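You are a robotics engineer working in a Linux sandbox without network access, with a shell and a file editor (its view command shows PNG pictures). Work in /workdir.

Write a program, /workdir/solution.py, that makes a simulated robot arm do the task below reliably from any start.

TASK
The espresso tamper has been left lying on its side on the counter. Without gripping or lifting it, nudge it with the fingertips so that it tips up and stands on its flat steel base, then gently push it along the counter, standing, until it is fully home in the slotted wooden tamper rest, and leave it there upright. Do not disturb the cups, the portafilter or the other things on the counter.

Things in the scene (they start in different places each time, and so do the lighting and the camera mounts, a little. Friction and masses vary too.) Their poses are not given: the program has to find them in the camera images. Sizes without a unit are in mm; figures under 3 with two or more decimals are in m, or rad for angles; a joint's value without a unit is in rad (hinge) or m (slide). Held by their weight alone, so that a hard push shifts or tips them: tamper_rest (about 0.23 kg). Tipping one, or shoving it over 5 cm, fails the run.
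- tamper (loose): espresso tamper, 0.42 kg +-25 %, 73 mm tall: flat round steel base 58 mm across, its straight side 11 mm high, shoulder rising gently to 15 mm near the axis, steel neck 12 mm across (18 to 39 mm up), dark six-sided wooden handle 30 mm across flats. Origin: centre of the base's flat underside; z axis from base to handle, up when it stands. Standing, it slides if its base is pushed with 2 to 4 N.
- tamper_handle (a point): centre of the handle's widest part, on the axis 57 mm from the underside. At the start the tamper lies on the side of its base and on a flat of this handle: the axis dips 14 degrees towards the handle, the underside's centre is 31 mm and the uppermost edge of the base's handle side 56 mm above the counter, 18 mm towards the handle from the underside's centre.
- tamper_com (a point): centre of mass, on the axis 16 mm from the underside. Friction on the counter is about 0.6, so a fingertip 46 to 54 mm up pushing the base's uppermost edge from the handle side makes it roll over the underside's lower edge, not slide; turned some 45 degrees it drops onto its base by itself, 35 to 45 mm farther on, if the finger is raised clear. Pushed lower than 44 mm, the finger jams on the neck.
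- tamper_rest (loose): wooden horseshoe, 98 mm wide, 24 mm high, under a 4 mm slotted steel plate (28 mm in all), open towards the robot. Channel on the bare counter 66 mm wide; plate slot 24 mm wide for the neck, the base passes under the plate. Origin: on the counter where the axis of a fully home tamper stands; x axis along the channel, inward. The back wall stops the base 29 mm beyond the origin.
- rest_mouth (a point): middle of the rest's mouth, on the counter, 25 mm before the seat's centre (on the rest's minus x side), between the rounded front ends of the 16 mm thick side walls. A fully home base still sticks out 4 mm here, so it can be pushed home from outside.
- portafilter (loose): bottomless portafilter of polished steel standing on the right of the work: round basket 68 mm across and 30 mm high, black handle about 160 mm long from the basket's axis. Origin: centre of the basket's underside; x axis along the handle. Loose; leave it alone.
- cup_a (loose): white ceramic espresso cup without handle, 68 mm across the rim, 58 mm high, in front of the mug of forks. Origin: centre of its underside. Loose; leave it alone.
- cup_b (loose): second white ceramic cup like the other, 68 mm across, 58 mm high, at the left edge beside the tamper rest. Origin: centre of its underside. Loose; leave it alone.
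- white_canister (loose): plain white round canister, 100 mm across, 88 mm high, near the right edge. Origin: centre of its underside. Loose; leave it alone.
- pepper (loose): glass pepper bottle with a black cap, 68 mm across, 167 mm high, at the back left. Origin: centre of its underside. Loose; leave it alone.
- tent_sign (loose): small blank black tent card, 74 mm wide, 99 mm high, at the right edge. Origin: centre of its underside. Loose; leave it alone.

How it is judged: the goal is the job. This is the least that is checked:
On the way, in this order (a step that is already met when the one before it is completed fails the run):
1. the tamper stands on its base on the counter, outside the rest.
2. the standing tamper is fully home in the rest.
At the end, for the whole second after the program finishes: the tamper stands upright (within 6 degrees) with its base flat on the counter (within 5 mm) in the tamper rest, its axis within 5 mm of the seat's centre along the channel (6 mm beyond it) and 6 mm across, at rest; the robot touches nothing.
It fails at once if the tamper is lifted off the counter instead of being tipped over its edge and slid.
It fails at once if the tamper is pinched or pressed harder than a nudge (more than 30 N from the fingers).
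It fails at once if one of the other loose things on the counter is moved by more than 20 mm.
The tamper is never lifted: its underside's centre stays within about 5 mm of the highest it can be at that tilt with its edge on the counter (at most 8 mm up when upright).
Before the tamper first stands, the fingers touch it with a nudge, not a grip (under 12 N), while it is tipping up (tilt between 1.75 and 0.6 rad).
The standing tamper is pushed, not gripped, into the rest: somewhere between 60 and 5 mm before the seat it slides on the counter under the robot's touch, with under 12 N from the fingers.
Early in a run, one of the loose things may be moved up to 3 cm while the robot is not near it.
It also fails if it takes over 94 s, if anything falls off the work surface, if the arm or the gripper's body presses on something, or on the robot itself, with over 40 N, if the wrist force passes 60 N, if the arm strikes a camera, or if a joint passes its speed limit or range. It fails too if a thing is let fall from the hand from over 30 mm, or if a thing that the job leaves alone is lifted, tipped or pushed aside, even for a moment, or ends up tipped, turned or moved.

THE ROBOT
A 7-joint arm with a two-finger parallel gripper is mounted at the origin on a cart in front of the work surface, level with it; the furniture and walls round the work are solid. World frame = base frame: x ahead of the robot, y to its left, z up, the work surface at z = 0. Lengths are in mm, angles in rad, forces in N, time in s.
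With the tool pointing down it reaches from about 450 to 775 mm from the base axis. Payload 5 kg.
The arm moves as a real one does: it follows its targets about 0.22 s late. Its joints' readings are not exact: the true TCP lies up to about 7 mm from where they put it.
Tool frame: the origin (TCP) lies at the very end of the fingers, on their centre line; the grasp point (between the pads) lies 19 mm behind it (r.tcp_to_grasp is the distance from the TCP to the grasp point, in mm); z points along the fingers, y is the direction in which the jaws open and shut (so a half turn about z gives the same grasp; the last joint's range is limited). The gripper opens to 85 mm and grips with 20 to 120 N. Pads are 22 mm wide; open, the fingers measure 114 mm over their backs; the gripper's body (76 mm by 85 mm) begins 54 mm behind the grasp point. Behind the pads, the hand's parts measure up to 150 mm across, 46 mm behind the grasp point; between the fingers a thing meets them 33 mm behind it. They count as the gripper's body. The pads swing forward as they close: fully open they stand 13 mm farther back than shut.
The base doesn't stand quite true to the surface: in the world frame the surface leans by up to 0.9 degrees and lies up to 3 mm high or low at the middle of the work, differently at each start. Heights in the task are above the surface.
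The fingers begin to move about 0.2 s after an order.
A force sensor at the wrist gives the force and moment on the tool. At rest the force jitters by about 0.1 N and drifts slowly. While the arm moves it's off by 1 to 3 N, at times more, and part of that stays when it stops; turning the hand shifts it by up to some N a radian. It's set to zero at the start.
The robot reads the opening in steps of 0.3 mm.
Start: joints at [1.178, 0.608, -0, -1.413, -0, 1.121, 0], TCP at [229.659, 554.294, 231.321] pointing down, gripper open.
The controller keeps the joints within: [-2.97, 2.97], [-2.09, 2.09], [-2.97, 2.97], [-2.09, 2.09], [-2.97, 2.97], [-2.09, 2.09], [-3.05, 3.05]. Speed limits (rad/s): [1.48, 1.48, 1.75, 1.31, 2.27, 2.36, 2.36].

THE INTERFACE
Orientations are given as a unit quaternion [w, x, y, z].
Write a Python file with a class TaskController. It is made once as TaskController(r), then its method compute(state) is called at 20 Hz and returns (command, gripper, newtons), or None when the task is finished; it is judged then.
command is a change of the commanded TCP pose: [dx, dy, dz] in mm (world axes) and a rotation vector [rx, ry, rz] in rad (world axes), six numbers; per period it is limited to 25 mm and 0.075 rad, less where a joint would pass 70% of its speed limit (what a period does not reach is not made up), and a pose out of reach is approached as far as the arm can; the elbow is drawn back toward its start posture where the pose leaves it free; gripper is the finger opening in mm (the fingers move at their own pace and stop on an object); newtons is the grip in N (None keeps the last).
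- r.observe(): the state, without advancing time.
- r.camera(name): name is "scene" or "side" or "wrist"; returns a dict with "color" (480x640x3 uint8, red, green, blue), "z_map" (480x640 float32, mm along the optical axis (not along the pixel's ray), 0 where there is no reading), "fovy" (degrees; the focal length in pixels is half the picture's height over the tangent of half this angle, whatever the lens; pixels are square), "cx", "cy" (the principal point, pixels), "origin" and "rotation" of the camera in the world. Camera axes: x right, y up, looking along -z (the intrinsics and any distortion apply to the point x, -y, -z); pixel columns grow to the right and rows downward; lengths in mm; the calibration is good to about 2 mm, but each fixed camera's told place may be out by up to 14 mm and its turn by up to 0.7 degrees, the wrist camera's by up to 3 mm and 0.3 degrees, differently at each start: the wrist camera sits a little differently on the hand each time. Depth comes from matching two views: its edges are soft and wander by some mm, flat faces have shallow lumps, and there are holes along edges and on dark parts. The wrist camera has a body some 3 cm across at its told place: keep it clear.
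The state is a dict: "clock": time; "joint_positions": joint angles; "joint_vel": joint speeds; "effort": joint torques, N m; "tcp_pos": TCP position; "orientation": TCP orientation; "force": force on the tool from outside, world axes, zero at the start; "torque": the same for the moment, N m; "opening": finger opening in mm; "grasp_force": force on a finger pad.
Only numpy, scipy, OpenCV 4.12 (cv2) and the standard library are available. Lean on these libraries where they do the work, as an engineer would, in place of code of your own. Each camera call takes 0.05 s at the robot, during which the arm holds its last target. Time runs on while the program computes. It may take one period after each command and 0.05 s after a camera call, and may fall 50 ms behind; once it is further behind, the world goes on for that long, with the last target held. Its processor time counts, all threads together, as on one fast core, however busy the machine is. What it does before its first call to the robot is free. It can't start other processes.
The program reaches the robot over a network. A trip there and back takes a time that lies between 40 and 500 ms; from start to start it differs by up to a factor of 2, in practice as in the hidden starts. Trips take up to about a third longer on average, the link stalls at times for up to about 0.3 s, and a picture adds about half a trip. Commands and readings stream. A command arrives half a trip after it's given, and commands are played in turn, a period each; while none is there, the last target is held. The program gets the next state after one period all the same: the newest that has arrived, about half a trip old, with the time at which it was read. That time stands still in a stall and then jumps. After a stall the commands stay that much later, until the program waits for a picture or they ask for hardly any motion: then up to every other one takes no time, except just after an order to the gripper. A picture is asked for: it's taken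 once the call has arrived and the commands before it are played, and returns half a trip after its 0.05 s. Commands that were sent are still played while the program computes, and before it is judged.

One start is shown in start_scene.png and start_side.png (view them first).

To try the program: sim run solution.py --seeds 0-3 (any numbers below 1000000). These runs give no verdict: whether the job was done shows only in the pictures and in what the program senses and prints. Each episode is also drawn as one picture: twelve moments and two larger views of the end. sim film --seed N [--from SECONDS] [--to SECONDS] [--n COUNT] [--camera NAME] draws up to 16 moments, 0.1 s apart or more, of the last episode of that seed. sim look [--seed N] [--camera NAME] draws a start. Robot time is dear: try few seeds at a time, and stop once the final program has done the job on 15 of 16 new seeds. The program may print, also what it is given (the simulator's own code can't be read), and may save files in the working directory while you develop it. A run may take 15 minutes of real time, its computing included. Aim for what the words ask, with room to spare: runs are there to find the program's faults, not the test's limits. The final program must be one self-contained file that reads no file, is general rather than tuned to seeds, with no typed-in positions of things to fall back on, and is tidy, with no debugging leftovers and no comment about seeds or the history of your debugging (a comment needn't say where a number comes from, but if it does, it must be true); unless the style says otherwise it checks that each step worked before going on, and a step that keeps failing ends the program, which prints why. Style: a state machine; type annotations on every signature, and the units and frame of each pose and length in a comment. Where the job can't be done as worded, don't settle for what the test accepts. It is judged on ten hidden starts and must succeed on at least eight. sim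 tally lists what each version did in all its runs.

View /workdir/start_scene.png

View /workdir/start_side.png

```bash
cd /workdir; ls -la; sim --help; sim run --help; sim film --help; sim look --help; nproc; python3 -V
```

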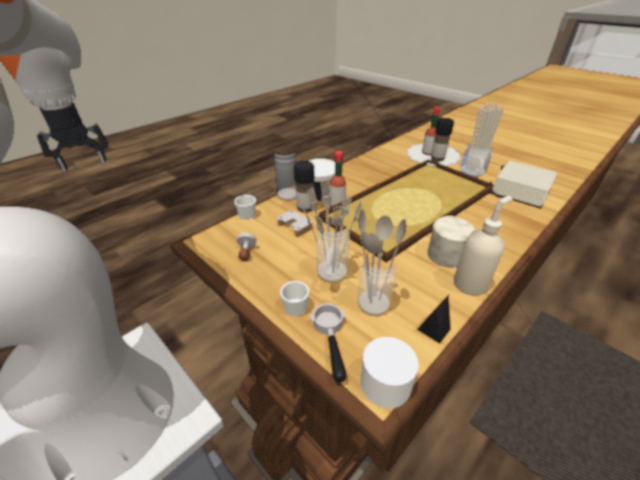

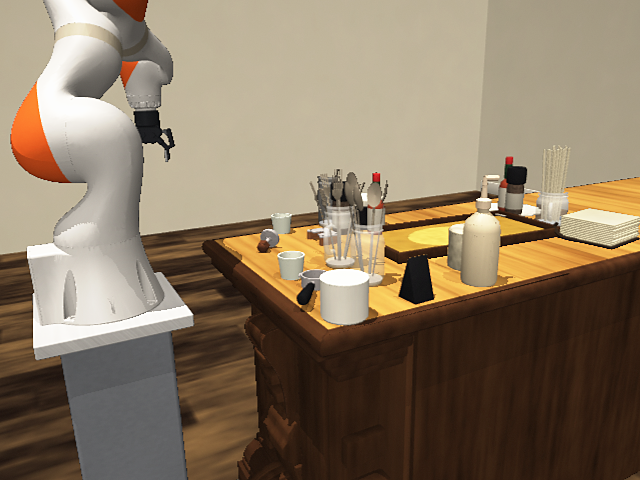

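```text
total 776
drwxr-xr-x  3 agent agent   4096 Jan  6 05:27 .
drwxr-xr-x 23 root  root    4096 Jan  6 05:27 ..
drwxr-xr-x  2 agent agent   4096 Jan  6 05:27 pics
-rw-r--r--  1 agent agent 399237 Jan  1  1970 start_scene.png
-rw-r--r--  1 agent agent 377899 Jan  1  1970 start_side.png
usage: sim [-h] {run,look,film,tally} ...

positional arguments:
  {run,look,film,tally}

options:
  -h, --help            show this help message and exit
usage: sim run [-h] [--seeds SEEDS] [--film] program

positional arguments:
  program

options:
  -h, --help     show this help message and exit
  --seeds SEEDS
  --film
usage: sim film [-h] [--seed SEED] [--from START] [--to STOP] [--n N]
                [--camera CAMERA]

options:
  -h, --help       show this help message and exit
  --seed SEED
  --from START
  --to STOP
  --n N
  --camera CAMERA
usage: sim look [-h] [--seed SEED] [--camera CAMERA]

options:
  -h, --help       show this help message and exit
  --seed SEED
  --camera CAMERA
4
Python 3.13.15
```

```bash
cd /workdir; mkdir -p data; cat > probe.py <<'E'
import numpy as np, pickle, time, os
from scipy.spatial.transform import Rotation as R
class TaskController:
    def __init__(s,r):
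        s.r=r; s.g=s.run(); s.tag=str(int(time.time()*1000)%10**8)
    def compute(s,st):
        s.st=st
        return next(s.g,None)
    def run(s):
        print(s.tag,s.st, s.r.tcp_to_grasp, dir(s.r))
        d={n:s.r.camera(n) for n in('scene','side','wrist')}
        d['st']=s.st
        for n in('scene','side','wrist'): print(n,{k:v for k,v in d[n].items() if k not in('color','z_map')})
        pickle.dump(d,open(f'data/a_{s.tag}.pkl','wb'))
        yield [0]*6,85,None
E
sim run probe.py --seeds 0; for s in 1 2 3; do sim look --seed $s; done; ls pics data
```

```text
seed 0: ran (2.0 s)
  peaks (forces smoothed over 0.04 s; joint_speed as a share of its limit): {'wrist_N': 0.03, 'joint_speed': 0.0}
  printed:
    13331057 {'clock': 0.0, 'joint_positions': array([ 1.17797835e+00,  6.07788081e-01,  4.13606270e-05, -1.41319129e+00,
           -8.33352305e-08,  1.12054353e+00,  4.07455421e-05]), 'joint_vel': array([-7.67162000e-04, -4.54099767e-04, -4.83875578e-04, -1.22164294e-04,
            7.40164105e-04,  1.30529757e-03,  9.99895841e-05]), 'effort': array([-2.50213129e-01, -5.84637075e+01, -5.85112075e-01,  2.36544375e+01,
           -6.50837804e-01,  5.90863384e-02,  3.35479755e-02]), 'tcp_pos': array([229.65824776, 554.31875257, 231.33138252]), 'orientation': array([-2.91639698e-05,  8.31504515e-01,  5.55517992e-01,  2.24592388e-05]), 'force': array([0., 0., 0.]), 'torque': array([-0.00421504, -0.00272645, -0.00634009]), 'grasp_force': 0.0, 'opening': 85.263} 18.700000000000003 ['IKError', '__class__', '__delattr__', '__dict__', '__dir__', '__doc__', '__eq__', '__format__', '__ge__', '__getattribute__', '__getstate__', '__gt__', '__hash__', '__init__', '__init_subclass__', '__le__', '__lt__', '__module__', '__ne__', '__new__', '__reduce__', '__reduce_ex__', '__repr__', '__setattr__', '__sizeof__', '__str__', '__subclasshook__', '__weakref__', 'camera', 'observe', 'tcp_to_grasp']
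    scene {'fovy': 69.02918490558817, 'cx': 314.83972560160936, 'cy': 239.8272939015144, 'origin': array([  82.05461047, -523.55421266,  637.59948714]), 'rotation': array([ 0.83421296,  0.40257604, -0.14496811, -0.34785847])}
    side {'fovy': 49.06279454091231, 'cx': 326.8291025575251, 'cy': 247.68203289942682, 'origin': array([ -104.47467137, -1195.23384488,   423.48485641]), 'rotation': array([ 0.76468565,  0.59067613, -0.14342303, -0.21397991])}
    wrist {'fovy': 51.69225376868312, 'cx': 325.4193927873322, 'cy': 249.25348880035617, 'origin': array([240.30505207, 638.01145671, 373.04508269]), 'rotation': array([ 0.96786855, -0.15793092,  0.03193868, -0.19304979])}
seed 0 drawn, picture: /workdir/pics/film_1_0.png
1 run
picture: /workdir/pics/look_1.png
picture: /workdir/pics/look_2.png
picture: /workdir/pics/look_3.png
data:
a_13331057.pkl

pics:
film_1_0.png
look_1.png
look_2.png
look_3.png
```

View /workdir/pics/look_1.png

View /workdir/pics/film_1_0.png

```bash
cd /workdir; cat > u.py <<'E'
import numpy as np, pickle, cv2
from scipy.spatial.transform import Rotation as R
def rot(q): return R.from_quat(np.roll(q,-1)).as_matrix()
def cloud(c):
    z=c['z_map'].astype(float); f=240/np.tan(np.radians(c['fovy'])/2)
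    v,u=np.mgrid[:480,:640]
    P=np.stack([(u-c['cx'])/f*z,-(v-c['cy'])/f*z,-z],-1)@rot(c['rotation']).T+c['origin']
    P[z==0]=np.nan
    return P
def hm(P,lo=-10,hi=100):
    h=np.nan_to_num((P[...,2]-lo)/(hi-lo)).clip(0,1)
    im=cv2.applyColorMap((h*255).astype('u1'),cv2.COLORMAP_TURBO); im[np.isnan(P[...,2])]=0
    return im
def top(c,x0=350,x1=850,y0=-350,y1=400,s=1.0):
    P=cloud(c).reshape(-1,3); C=c['color'].reshape(-1,3)
    k=(P[:,0]>x0)&(P[:,0]<x1)&(P[:,1]>y0)&(P[:,1]<y1)&(P[:,2]>-30)
    P=P[k];C=C[k];o=np.argsort(P[:,2]);im=np.zeros((int((x1-x0)*s)+2,int((y1-y0)*s)+2,3),'u1')
    for a in(0,1):
      for b in(0,1): im[((x1-P[o,0])*s).astype(int)+a,((y1-P[o,1])*s).astype(int)+b]=C[o][:,::-1]
    return im
E
python3 -c "
from u import *
import glob
d=pickle.load(open(glob.glob('data/a_*')[0],'rb'))
cv2.imwrite('v.png',np.vstack([np.hstack([d[n]['color'][...,::-1],hm(cloud(d[n]))]) for n in('scene','side','wrist')]))
cv2.imwrite('t.png',top(d['scene']))
T=rot(d['st']['orientation']);print(T, T.T@(d['wrist']['origin']-d['st']['tcp_pos']),T.T@rot(d['wrist']['rotation']))
"
```

View /workdir/v.png

View /workdir/t.png

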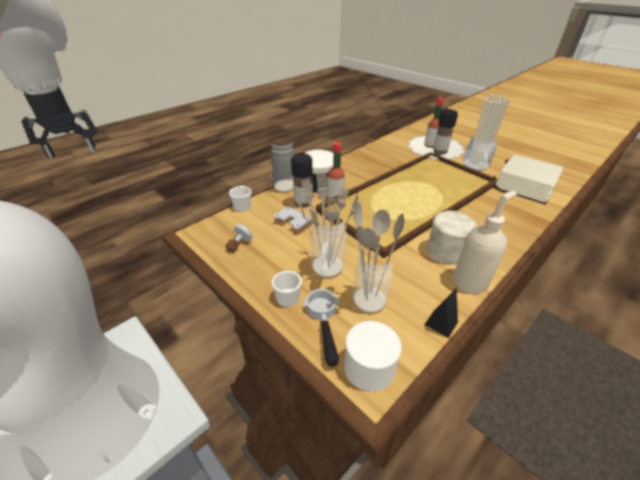

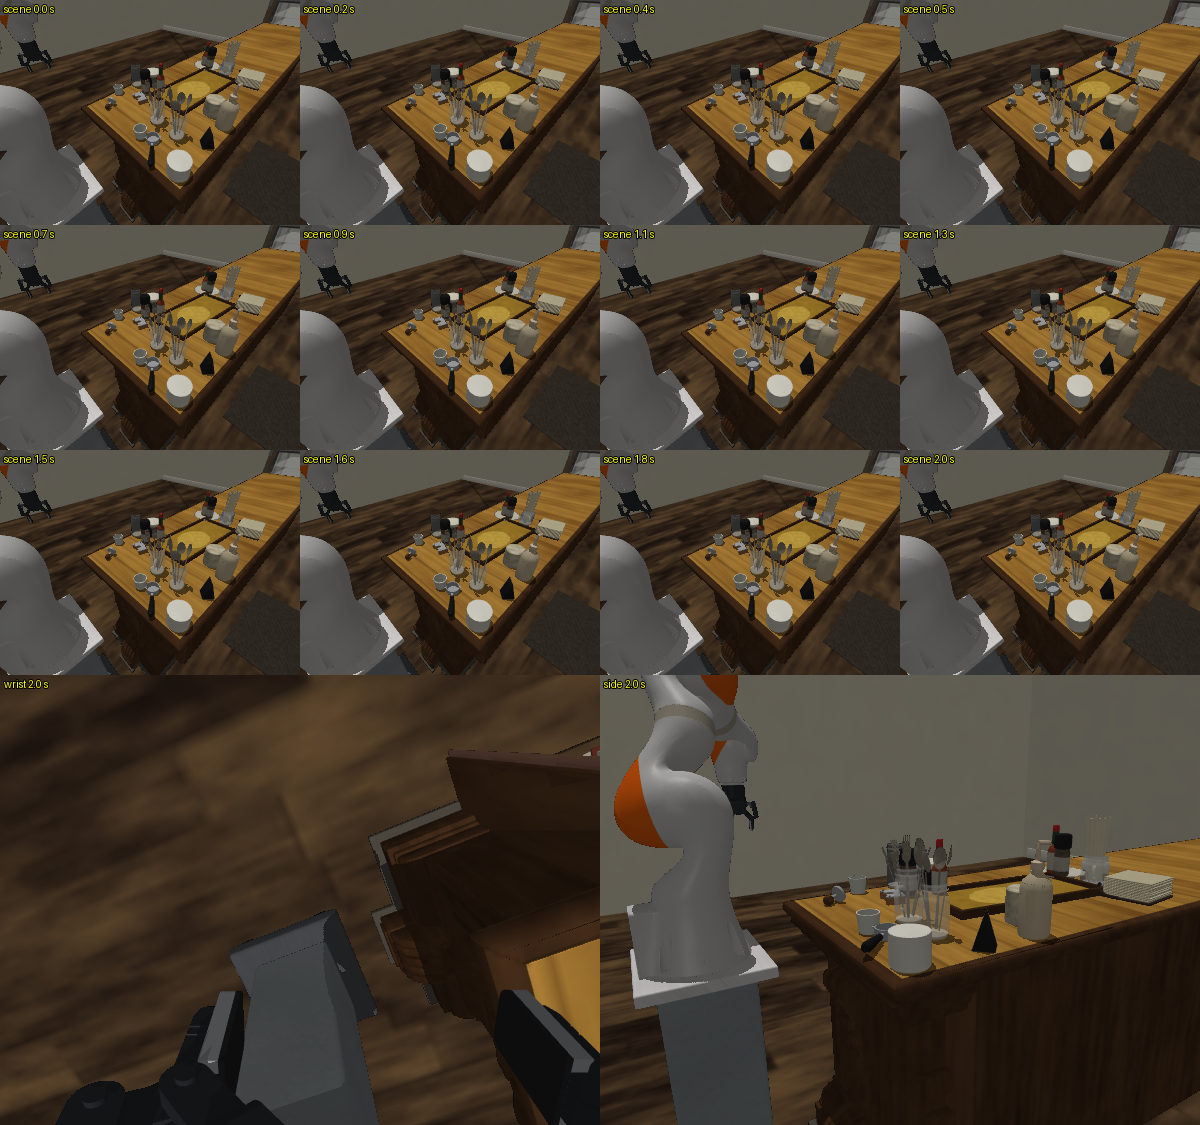

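```text
[[ 3.82799520e-01  9.23831439e-01  4.94769717e-06]
 [ 9.23831436e-01 -3.82799519e-01  7.34529676e-05]
 [ 6.97521369e-05 -2.35469226e-05 -9.99999997e-01]] [  81.40342748  -22.20501128 -141.70749963] [[-1.06376612e-03  9.48053396e-01  3.18109456e-01]
 [ 9.99999095e-01  7.46319042e-04  1.11978708e-03]
 [ 8.24206797e-04  3.18110359e-01 -9.48053332e-01]]
```

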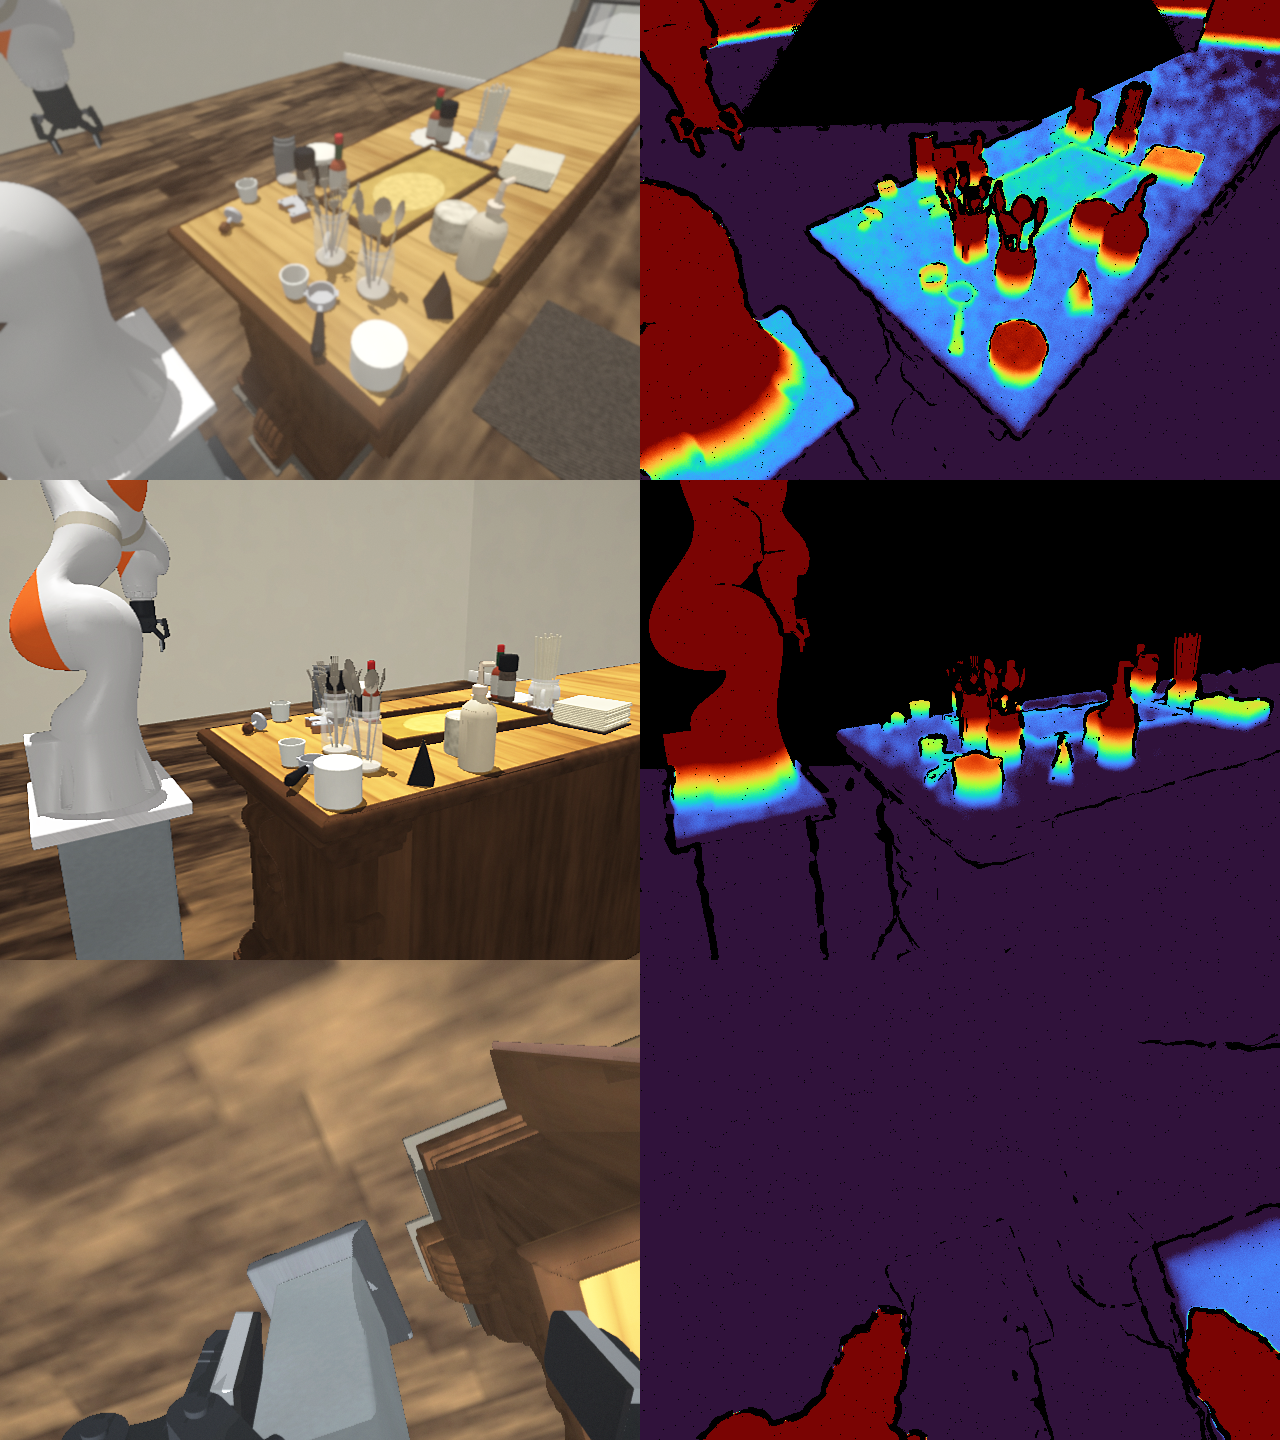

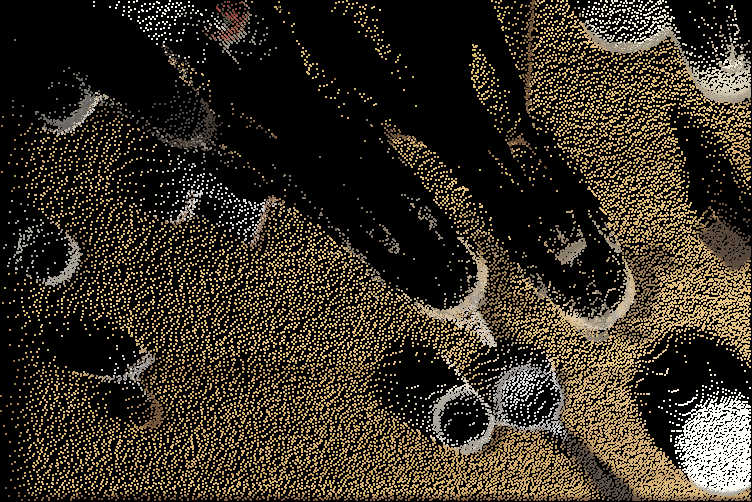

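```bash
cd /workdir; cat > probe.py <<'E'
import numpy as np, pickle, time, os, glob
from scipy.spatial.transform import Rotation as R
def rot(q): return R.from_quat(np.roll(q,-1))
def down(yaw,pitch=0): return R.from_euler('z',yaw,degrees=True)*R.from_euler('y',-pitch,degrees=True)*R.from_euler('x',180,degrees=True)
class TaskController:
    def __init__(s,r):
        s.r=r; s.g=s.run(); s.tag=len(glob.glob('data/b_*')); s.d=[]
    def compute(s,st):
        s.st=st
        return next(s.g,None)
    def go(s,p,Q,v=200):
        p=np.array(p,float); dp=p-s.p; dr=(Q*s.Q.inv()).as_rotvec()
        n=int(max(np.linalg.norm(dp)/v,np.linalg.norm(dr)/.6)*20*1.5)+1
        t=np.linspace(0,1,n+1); t=3*t*t-2*t**3
        for a in np.diff(t): yield list(dp*a)+list(dr*a),0,20
        s.p=p;s.Q=Q
        for i in range(16):
            yield [0]*6,0,20
            if i%3==0: print(round(s.st['clock'],2),(s.st['tcp_pos']-p).round(2),s.st['force'].round(2))
    def snap(s,n='wrist'):
        t=s.st['clock'];c=s.r.camera(n);c['st']=s.r.observe();c['name']=n;s.d.append(c);print('cam',t,c['st']['clock'],c['st']['joint_positions'].round(2))
    def run(s):
        s.p=s.st['tcp_pos'].copy(); s.Q=rot(s.st['orientation'])
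        s.snap('scene')
        yield from s.go([520,230,270],down(0,12)); s.snap();s.snap('scene')
        yield from s.go([470,240,130],down(0)); s.snap()
        yield from s.go([600,200,130],down(0,10)); s.snap()
        pickle.dump(s.d,open(f'data/b_{s.tag}.pkl','wb'))
E
sim run probe.py --seeds 0-3
python3 -c "
from u import *
for k in range(4):
  d=pickle.load(open(f'data/b_{k}.pkl','rb'))
  cv2.imwrite(f'v{k}.png',np.vstack([np.hstack([c['color'][...,::-1],hm(cloud(c),-10,70)]) for c in d if c['name']=='wrist']))
"
```

View /workdir/v0.png

View /workdir/v2.png

```text
seed 0: ran (10.22 s)
  peaks (forces smoothed over 0.04 s; joint_speed as a share of its limit): {'wrist_N': 0.87, 'joint_speed': 0.18}
  printed:
    cam 0.0 0.15 [ 1.18  0.61 -0.   -1.41  0.    1.12 -0.  ]
    3.51 [-6.5   7.39 -0.9 ] [ 1.18 -0.26 -0.63]
    3.65 [-2.47  2.78 -0.35] [ 0.33 -0.77 -0.4 ]
    3.8 [-0.74  0.79 -0.12] [ 0.67 -0.66  0.1 ]
    3.96 [-0.22  0.18 -0.07] [ 0.46 -0.45  0.06]
    4.1 [-0.06  0.03 -0.01] [ 0.32 -0.48  0.04]
    4.25 [-0.01 -0.03 -0.02] [ 0.4  -0.24  0.13]
    cam 4.25 4.45 [ 0.63  0.39 -0.22 -1.67 -0.01  0.9   0.44]
    cam 4.25 4.6583 [ 0.63  0.39 -0.21 -1.67 -0.01  0.9   0.45]
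    5.85 [ 8.37 -1.52 22.39] [ 0.82 -0.93 -0.87]
    6.01 [ 2.94 -0.57  7.82] [ 0.61  0.27 -0.18]
    6.15 [ 0.97 -0.21  2.53] [ 0.45 -0.34 -0.13]
    6.3 [ 0.27 -0.12  0.7 ] [ 0.34 -0.75 -0.15]
    6.45 [ 0.07 -0.06  0.18] [ 0.6  -0.32 -0.09]
    6.6 [ 0.01 -0.03  0.03] [ 0.65 -0.52  0.11]
    cam 6.6 6.8167 [ 0.53  0.61 -0.07 -1.73  0.06  0.81  0.43]
    7.91 [-24.14   7.76  -0.08] [0.63 1.12 1.23]
    8.07 [-8.55  2.71 -0.1 ] [0.71 0.16 0.  ]
    8.21 [-2.82  0.91 -0.04] [ 0.01 -0.19  0.51]
    8.36 [-0.83  0.23 -0.04] [ 0.28 -1.13  0.34]
    8.51 [-0.23  0.03 -0.02] [ 0.32 -0.23  0.12]
    8.66 [-0.08  0.   -0.01] [ 0.3  -0.61 -0.04]
    cam 8.6583 8.8667 [ 0.4   0.71 -0.08 -1.55 -0.01  0.72  0.36]
seed 1: ran (10.65 s)
  peaks (forces smoothed over 0.04 s; joint_speed as a share of its limit): {'wrist_N': 0.88, 'joint_speed': 0.19}
  printed:
    cam 0.0 0.2083 [ 1.18  0.61 -0.   -1.41 -0.    1.12  0.  ]
    3.56 [-9.3  10.63 -1.25] [-0.87 -0.22 -0.74]
    3.71 [-3.76  4.33 -0.48] [-0.3  -0.08 -0.55]
    3.86 [-1.18  1.38 -0.14] [-0.62  0.32 -0.48]
    4.01 [-0.32  0.41 -0.01] [-0.82  0.52 -0.32]
    4.15 [-0.11  0.15 -0.01] [-0.53  0.23 -0.14]
    4.31 [-0.02  0.06  0.03] [-0.64  0.18 -0.13]
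    cam 4.3083 4.6083 [ 0.63  0.39 -0.22 -1.67 -0.01  0.9   0.45]
    cam 4.3083 4.8917 [ 0.63  0.39 -0.21 -1.67 -0.01  0.9   0.45]
    6.09 [11.14 -2.03 30.05] [-0.3   0.78 -0.16]
    6.24 [ 4.79 -0.86 12.72] [-0.82  1.06  0.02]
    6.39 [ 1.55 -0.33  4.07] [-0.83  0.5  -0.36]
    6.54 [ 0.46 -0.09  1.19] [-0.44  0.31 -0.1 ]
    6.69 [ 0.15 -0.02  0.36] [-0.38  0.07  0.43]
    6.84 [0.07 0.01 0.12] [-0.45  0.2  -0.05]
    cam 6.8417 7.125 [ 0.53  0.6  -0.07 -1.73  0.06  0.81  0.43]
    8.23 [-32.31  10.33  -0.08] [-0.78  0.77 -0.95]
    8.38 [-13.8    4.45  -0.06] [-0.28 -0.36  1.03]
    8.53 [-4.45  1.45 -0.02] [-0.65  0.08 -0.09]
    8.68 [-1.31  0.41 -0.  ] [-0.53  0.1  -0.3 ]
    8.82 [-0.41  0.12 -0.01] [-0.64 -0.03  0.02]
    8.98 [-0.09  0.07  0.02] [-0.84  0.29 -0.01]
    cam 8.9833 9.275 [ 0.4   0.71 -0.08 -1.55 -0.01  0.72  0.36]
seed 2: ran (10.27 s)
  peaks (forces smoothed over 0.04 s; joint_speed as a share of its limit): {'wrist_N': 0.88, 'joint_speed': 0.19}
  printed:
    cam 0.0 0.1583 [ 1.18  0.61  0.   -1.41  0.    1.12 -0.  ]
    3.51 [-6.78  7.76 -0.91] [ 0.65 -0.2   0.8 ]
    3.66 [-2.43  2.8  -0.34] [-0.22 -0.77 -0.17]
    3.81 [-0.71  0.82 -0.09] [-0.36  0.23  0.28]
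    3.96 [-0.21  0.23 -0.06] [-0.2  -0.12  0.12]
    4.11 [-0.04  0.07 -0.01] [-0.21  0.06  0.22]
    4.26 [0.02 0.03 0.02] [-0.14 -0.32  0.24]
    cam 4.2583 4.4667 [ 0.63  0.39 -0.22 -1.67 -0.01  0.9   0.45]
    cam 4.2583 4.6833 [ 0.63  0.39 -0.21 -1.67 -0.01  0.9   0.45]
    5.88 [ 8.41 -1.52 22.39] [ 0.6  -1.98 -0.37]
    6.03 [ 3.18 -0.6   8.34] [-1.03  0.54  0.2 ]
    6.17 [ 1.06 -0.25  2.69] [-0.04  0.13  0.04]
    6.33 [ 0.31 -0.09  0.72] [ 0.2  -0.38 -0.28]
    6.48 [ 0.1  -0.05  0.2 ] [ 0.03 -0.33  0.07]
    6.63 [ 0.03 -0.02  0.04] [-0.2  -0.4  -0.14]
    cam 6.6333 6.8417 [ 0.53  0.6  -0.07 -1.73  0.06  0.81  0.43]
    7.94 [-25.28   8.14  -0.07] [-0.78 -0.59 -0.27]
    8.09 [-9.66  3.11 -0.08] [ 0.09 -0.14  1.54]
    8.24 [-2.97  0.99 -0.03] [-0.13 -0.04 -0.23]
    8.39 [-0.86  0.29 -0.  ] [ 0.16 -0.2  -0.33]
    8.54 [-0.2   0.05  0.01] [ 0.04 -0.14 -0.07]
    8.69 [-0.03  0.01  0.01] [-0.31 -0.45 -0.18]
    cam 8.6917 8.9083 [ 0.4   0.71 -0.08 -1.55 -0.01  0.72  0.36]
seed 3: ran (10.57 s)
  peaks (forces smoothed over 0.04 s; joint_speed as a share of its limit): {'wrist_N': 0.86, 'joint_speed': 0.19}
  printed:
    cam 0.0 0.1917 [ 1.18  0.61  0.   -1.41 -0.    1.12 -0.  ]
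    3.53 [-8.92 10.2  -1.21] [-0.31  0.28 -0.33]
    3.69 [-3.34  3.81 -0.43] [ 0.3  -0.25 -0.05]
    3.83 [-1.11  1.24 -0.17] [ 0.25  0.04 -0.31]
    3.98 [-0.33  0.38 -0.07] [-0.13 -0.26 -0.17]
    4.14 [-0.07  0.09 -0.02] [-0.04 -0.07 -0.2 ]
    4.29 [-0.01  0.01  0.  ] [ 0.13 -0.02 -0.2 ]
    cam 4.2917 4.5667 [ 0.63  0.39 -0.22 -1.67 -0.01  0.9   0.45]
    cam 4.2917 4.825 [ 0.63  0.39 -0.21 -1.67 -0.01  0.9   0.45]
    6.03 [ 9.93 -1.79 26.65] [-0.98 -0.63 -1.21]
    6.17 [ 4.3  -0.75 11.39] [-0.31 -0.95 -0.58]
    6.32 [ 1.32 -0.29  3.54] [-0.34 -0.06 -0.78]
    6.47 [ 0.39 -0.11  0.98] [-0.18 -0.5  -0.2 ]
    6.62 [ 0.09 -0.01  0.27] [-0.05  0.05 -0.03]
    6.78 [ 0.06 -0.02  0.09] [-0.02  0.03  0.12]
    cam 6.775 7.0417 [ 0.53  0.6  -0.07 -1.73  0.06  0.81  0.43]
    8.14 [-36.13  11.51  -0.09] [-0.13 -0.71  0.13]
    8.29 [-16.3    5.24  -0.08] [-0.12  0.03  0.92]
    8.44 [-5.45  1.74 -0.05] [ 0.63 -0.43 -0.02]
    8.59 [-1.59  0.49  0.  ] [ 0.27 -0.22 -0.32]
    8.74 [-0.43  0.11 -0.01] [-0.06  0.07 -0.45]
    8.88 [-0.12  0.07  0.01] [-0.31 -0.29 -0.48]
    cam 8.8833 9.2083 [ 0.4   0.71 -0.08 -1.55 -0.01  0.72  0.36]
seed 0 drawn, picture: /workdir/pics/film_5_0.png
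seed 1 drawn, picture: /workdir/pics/film_5_1.png
seed 2 drawn, picture: /workdir/pics/film_5_2.png
seed 3 drawn, picture: /workdir/pics/film_5_3.png
4 run
Traceback (most recent call last):
  File "<string>", line 4, in <module>
    d=pickle.load(open(f'data/b_{k}.pkl','rb'))
                  ~~~~^^^^^^^^^^^^^^^^^^^^^^^^
FileNotFoundError: [Errno 2] No such file or directory: 'data/b_1.pkl'
```

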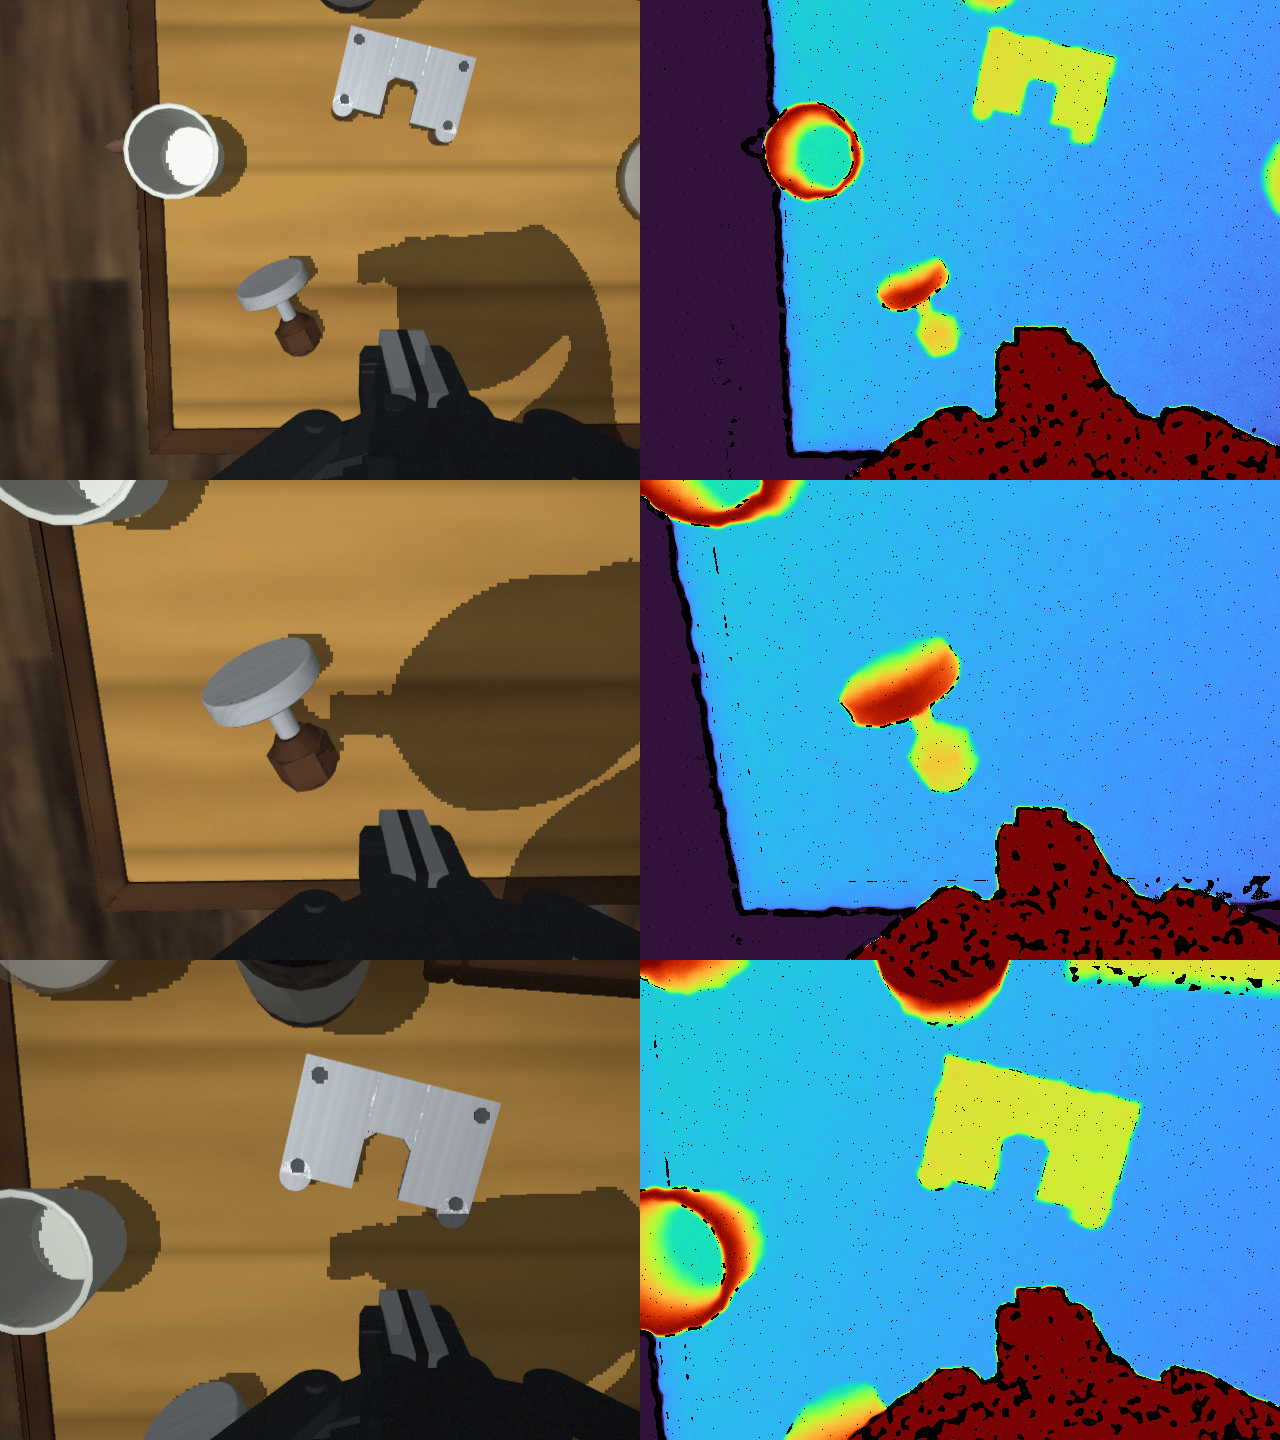

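```text
The path /workdir/v2.png does not exist. Please provide a valid path.
```

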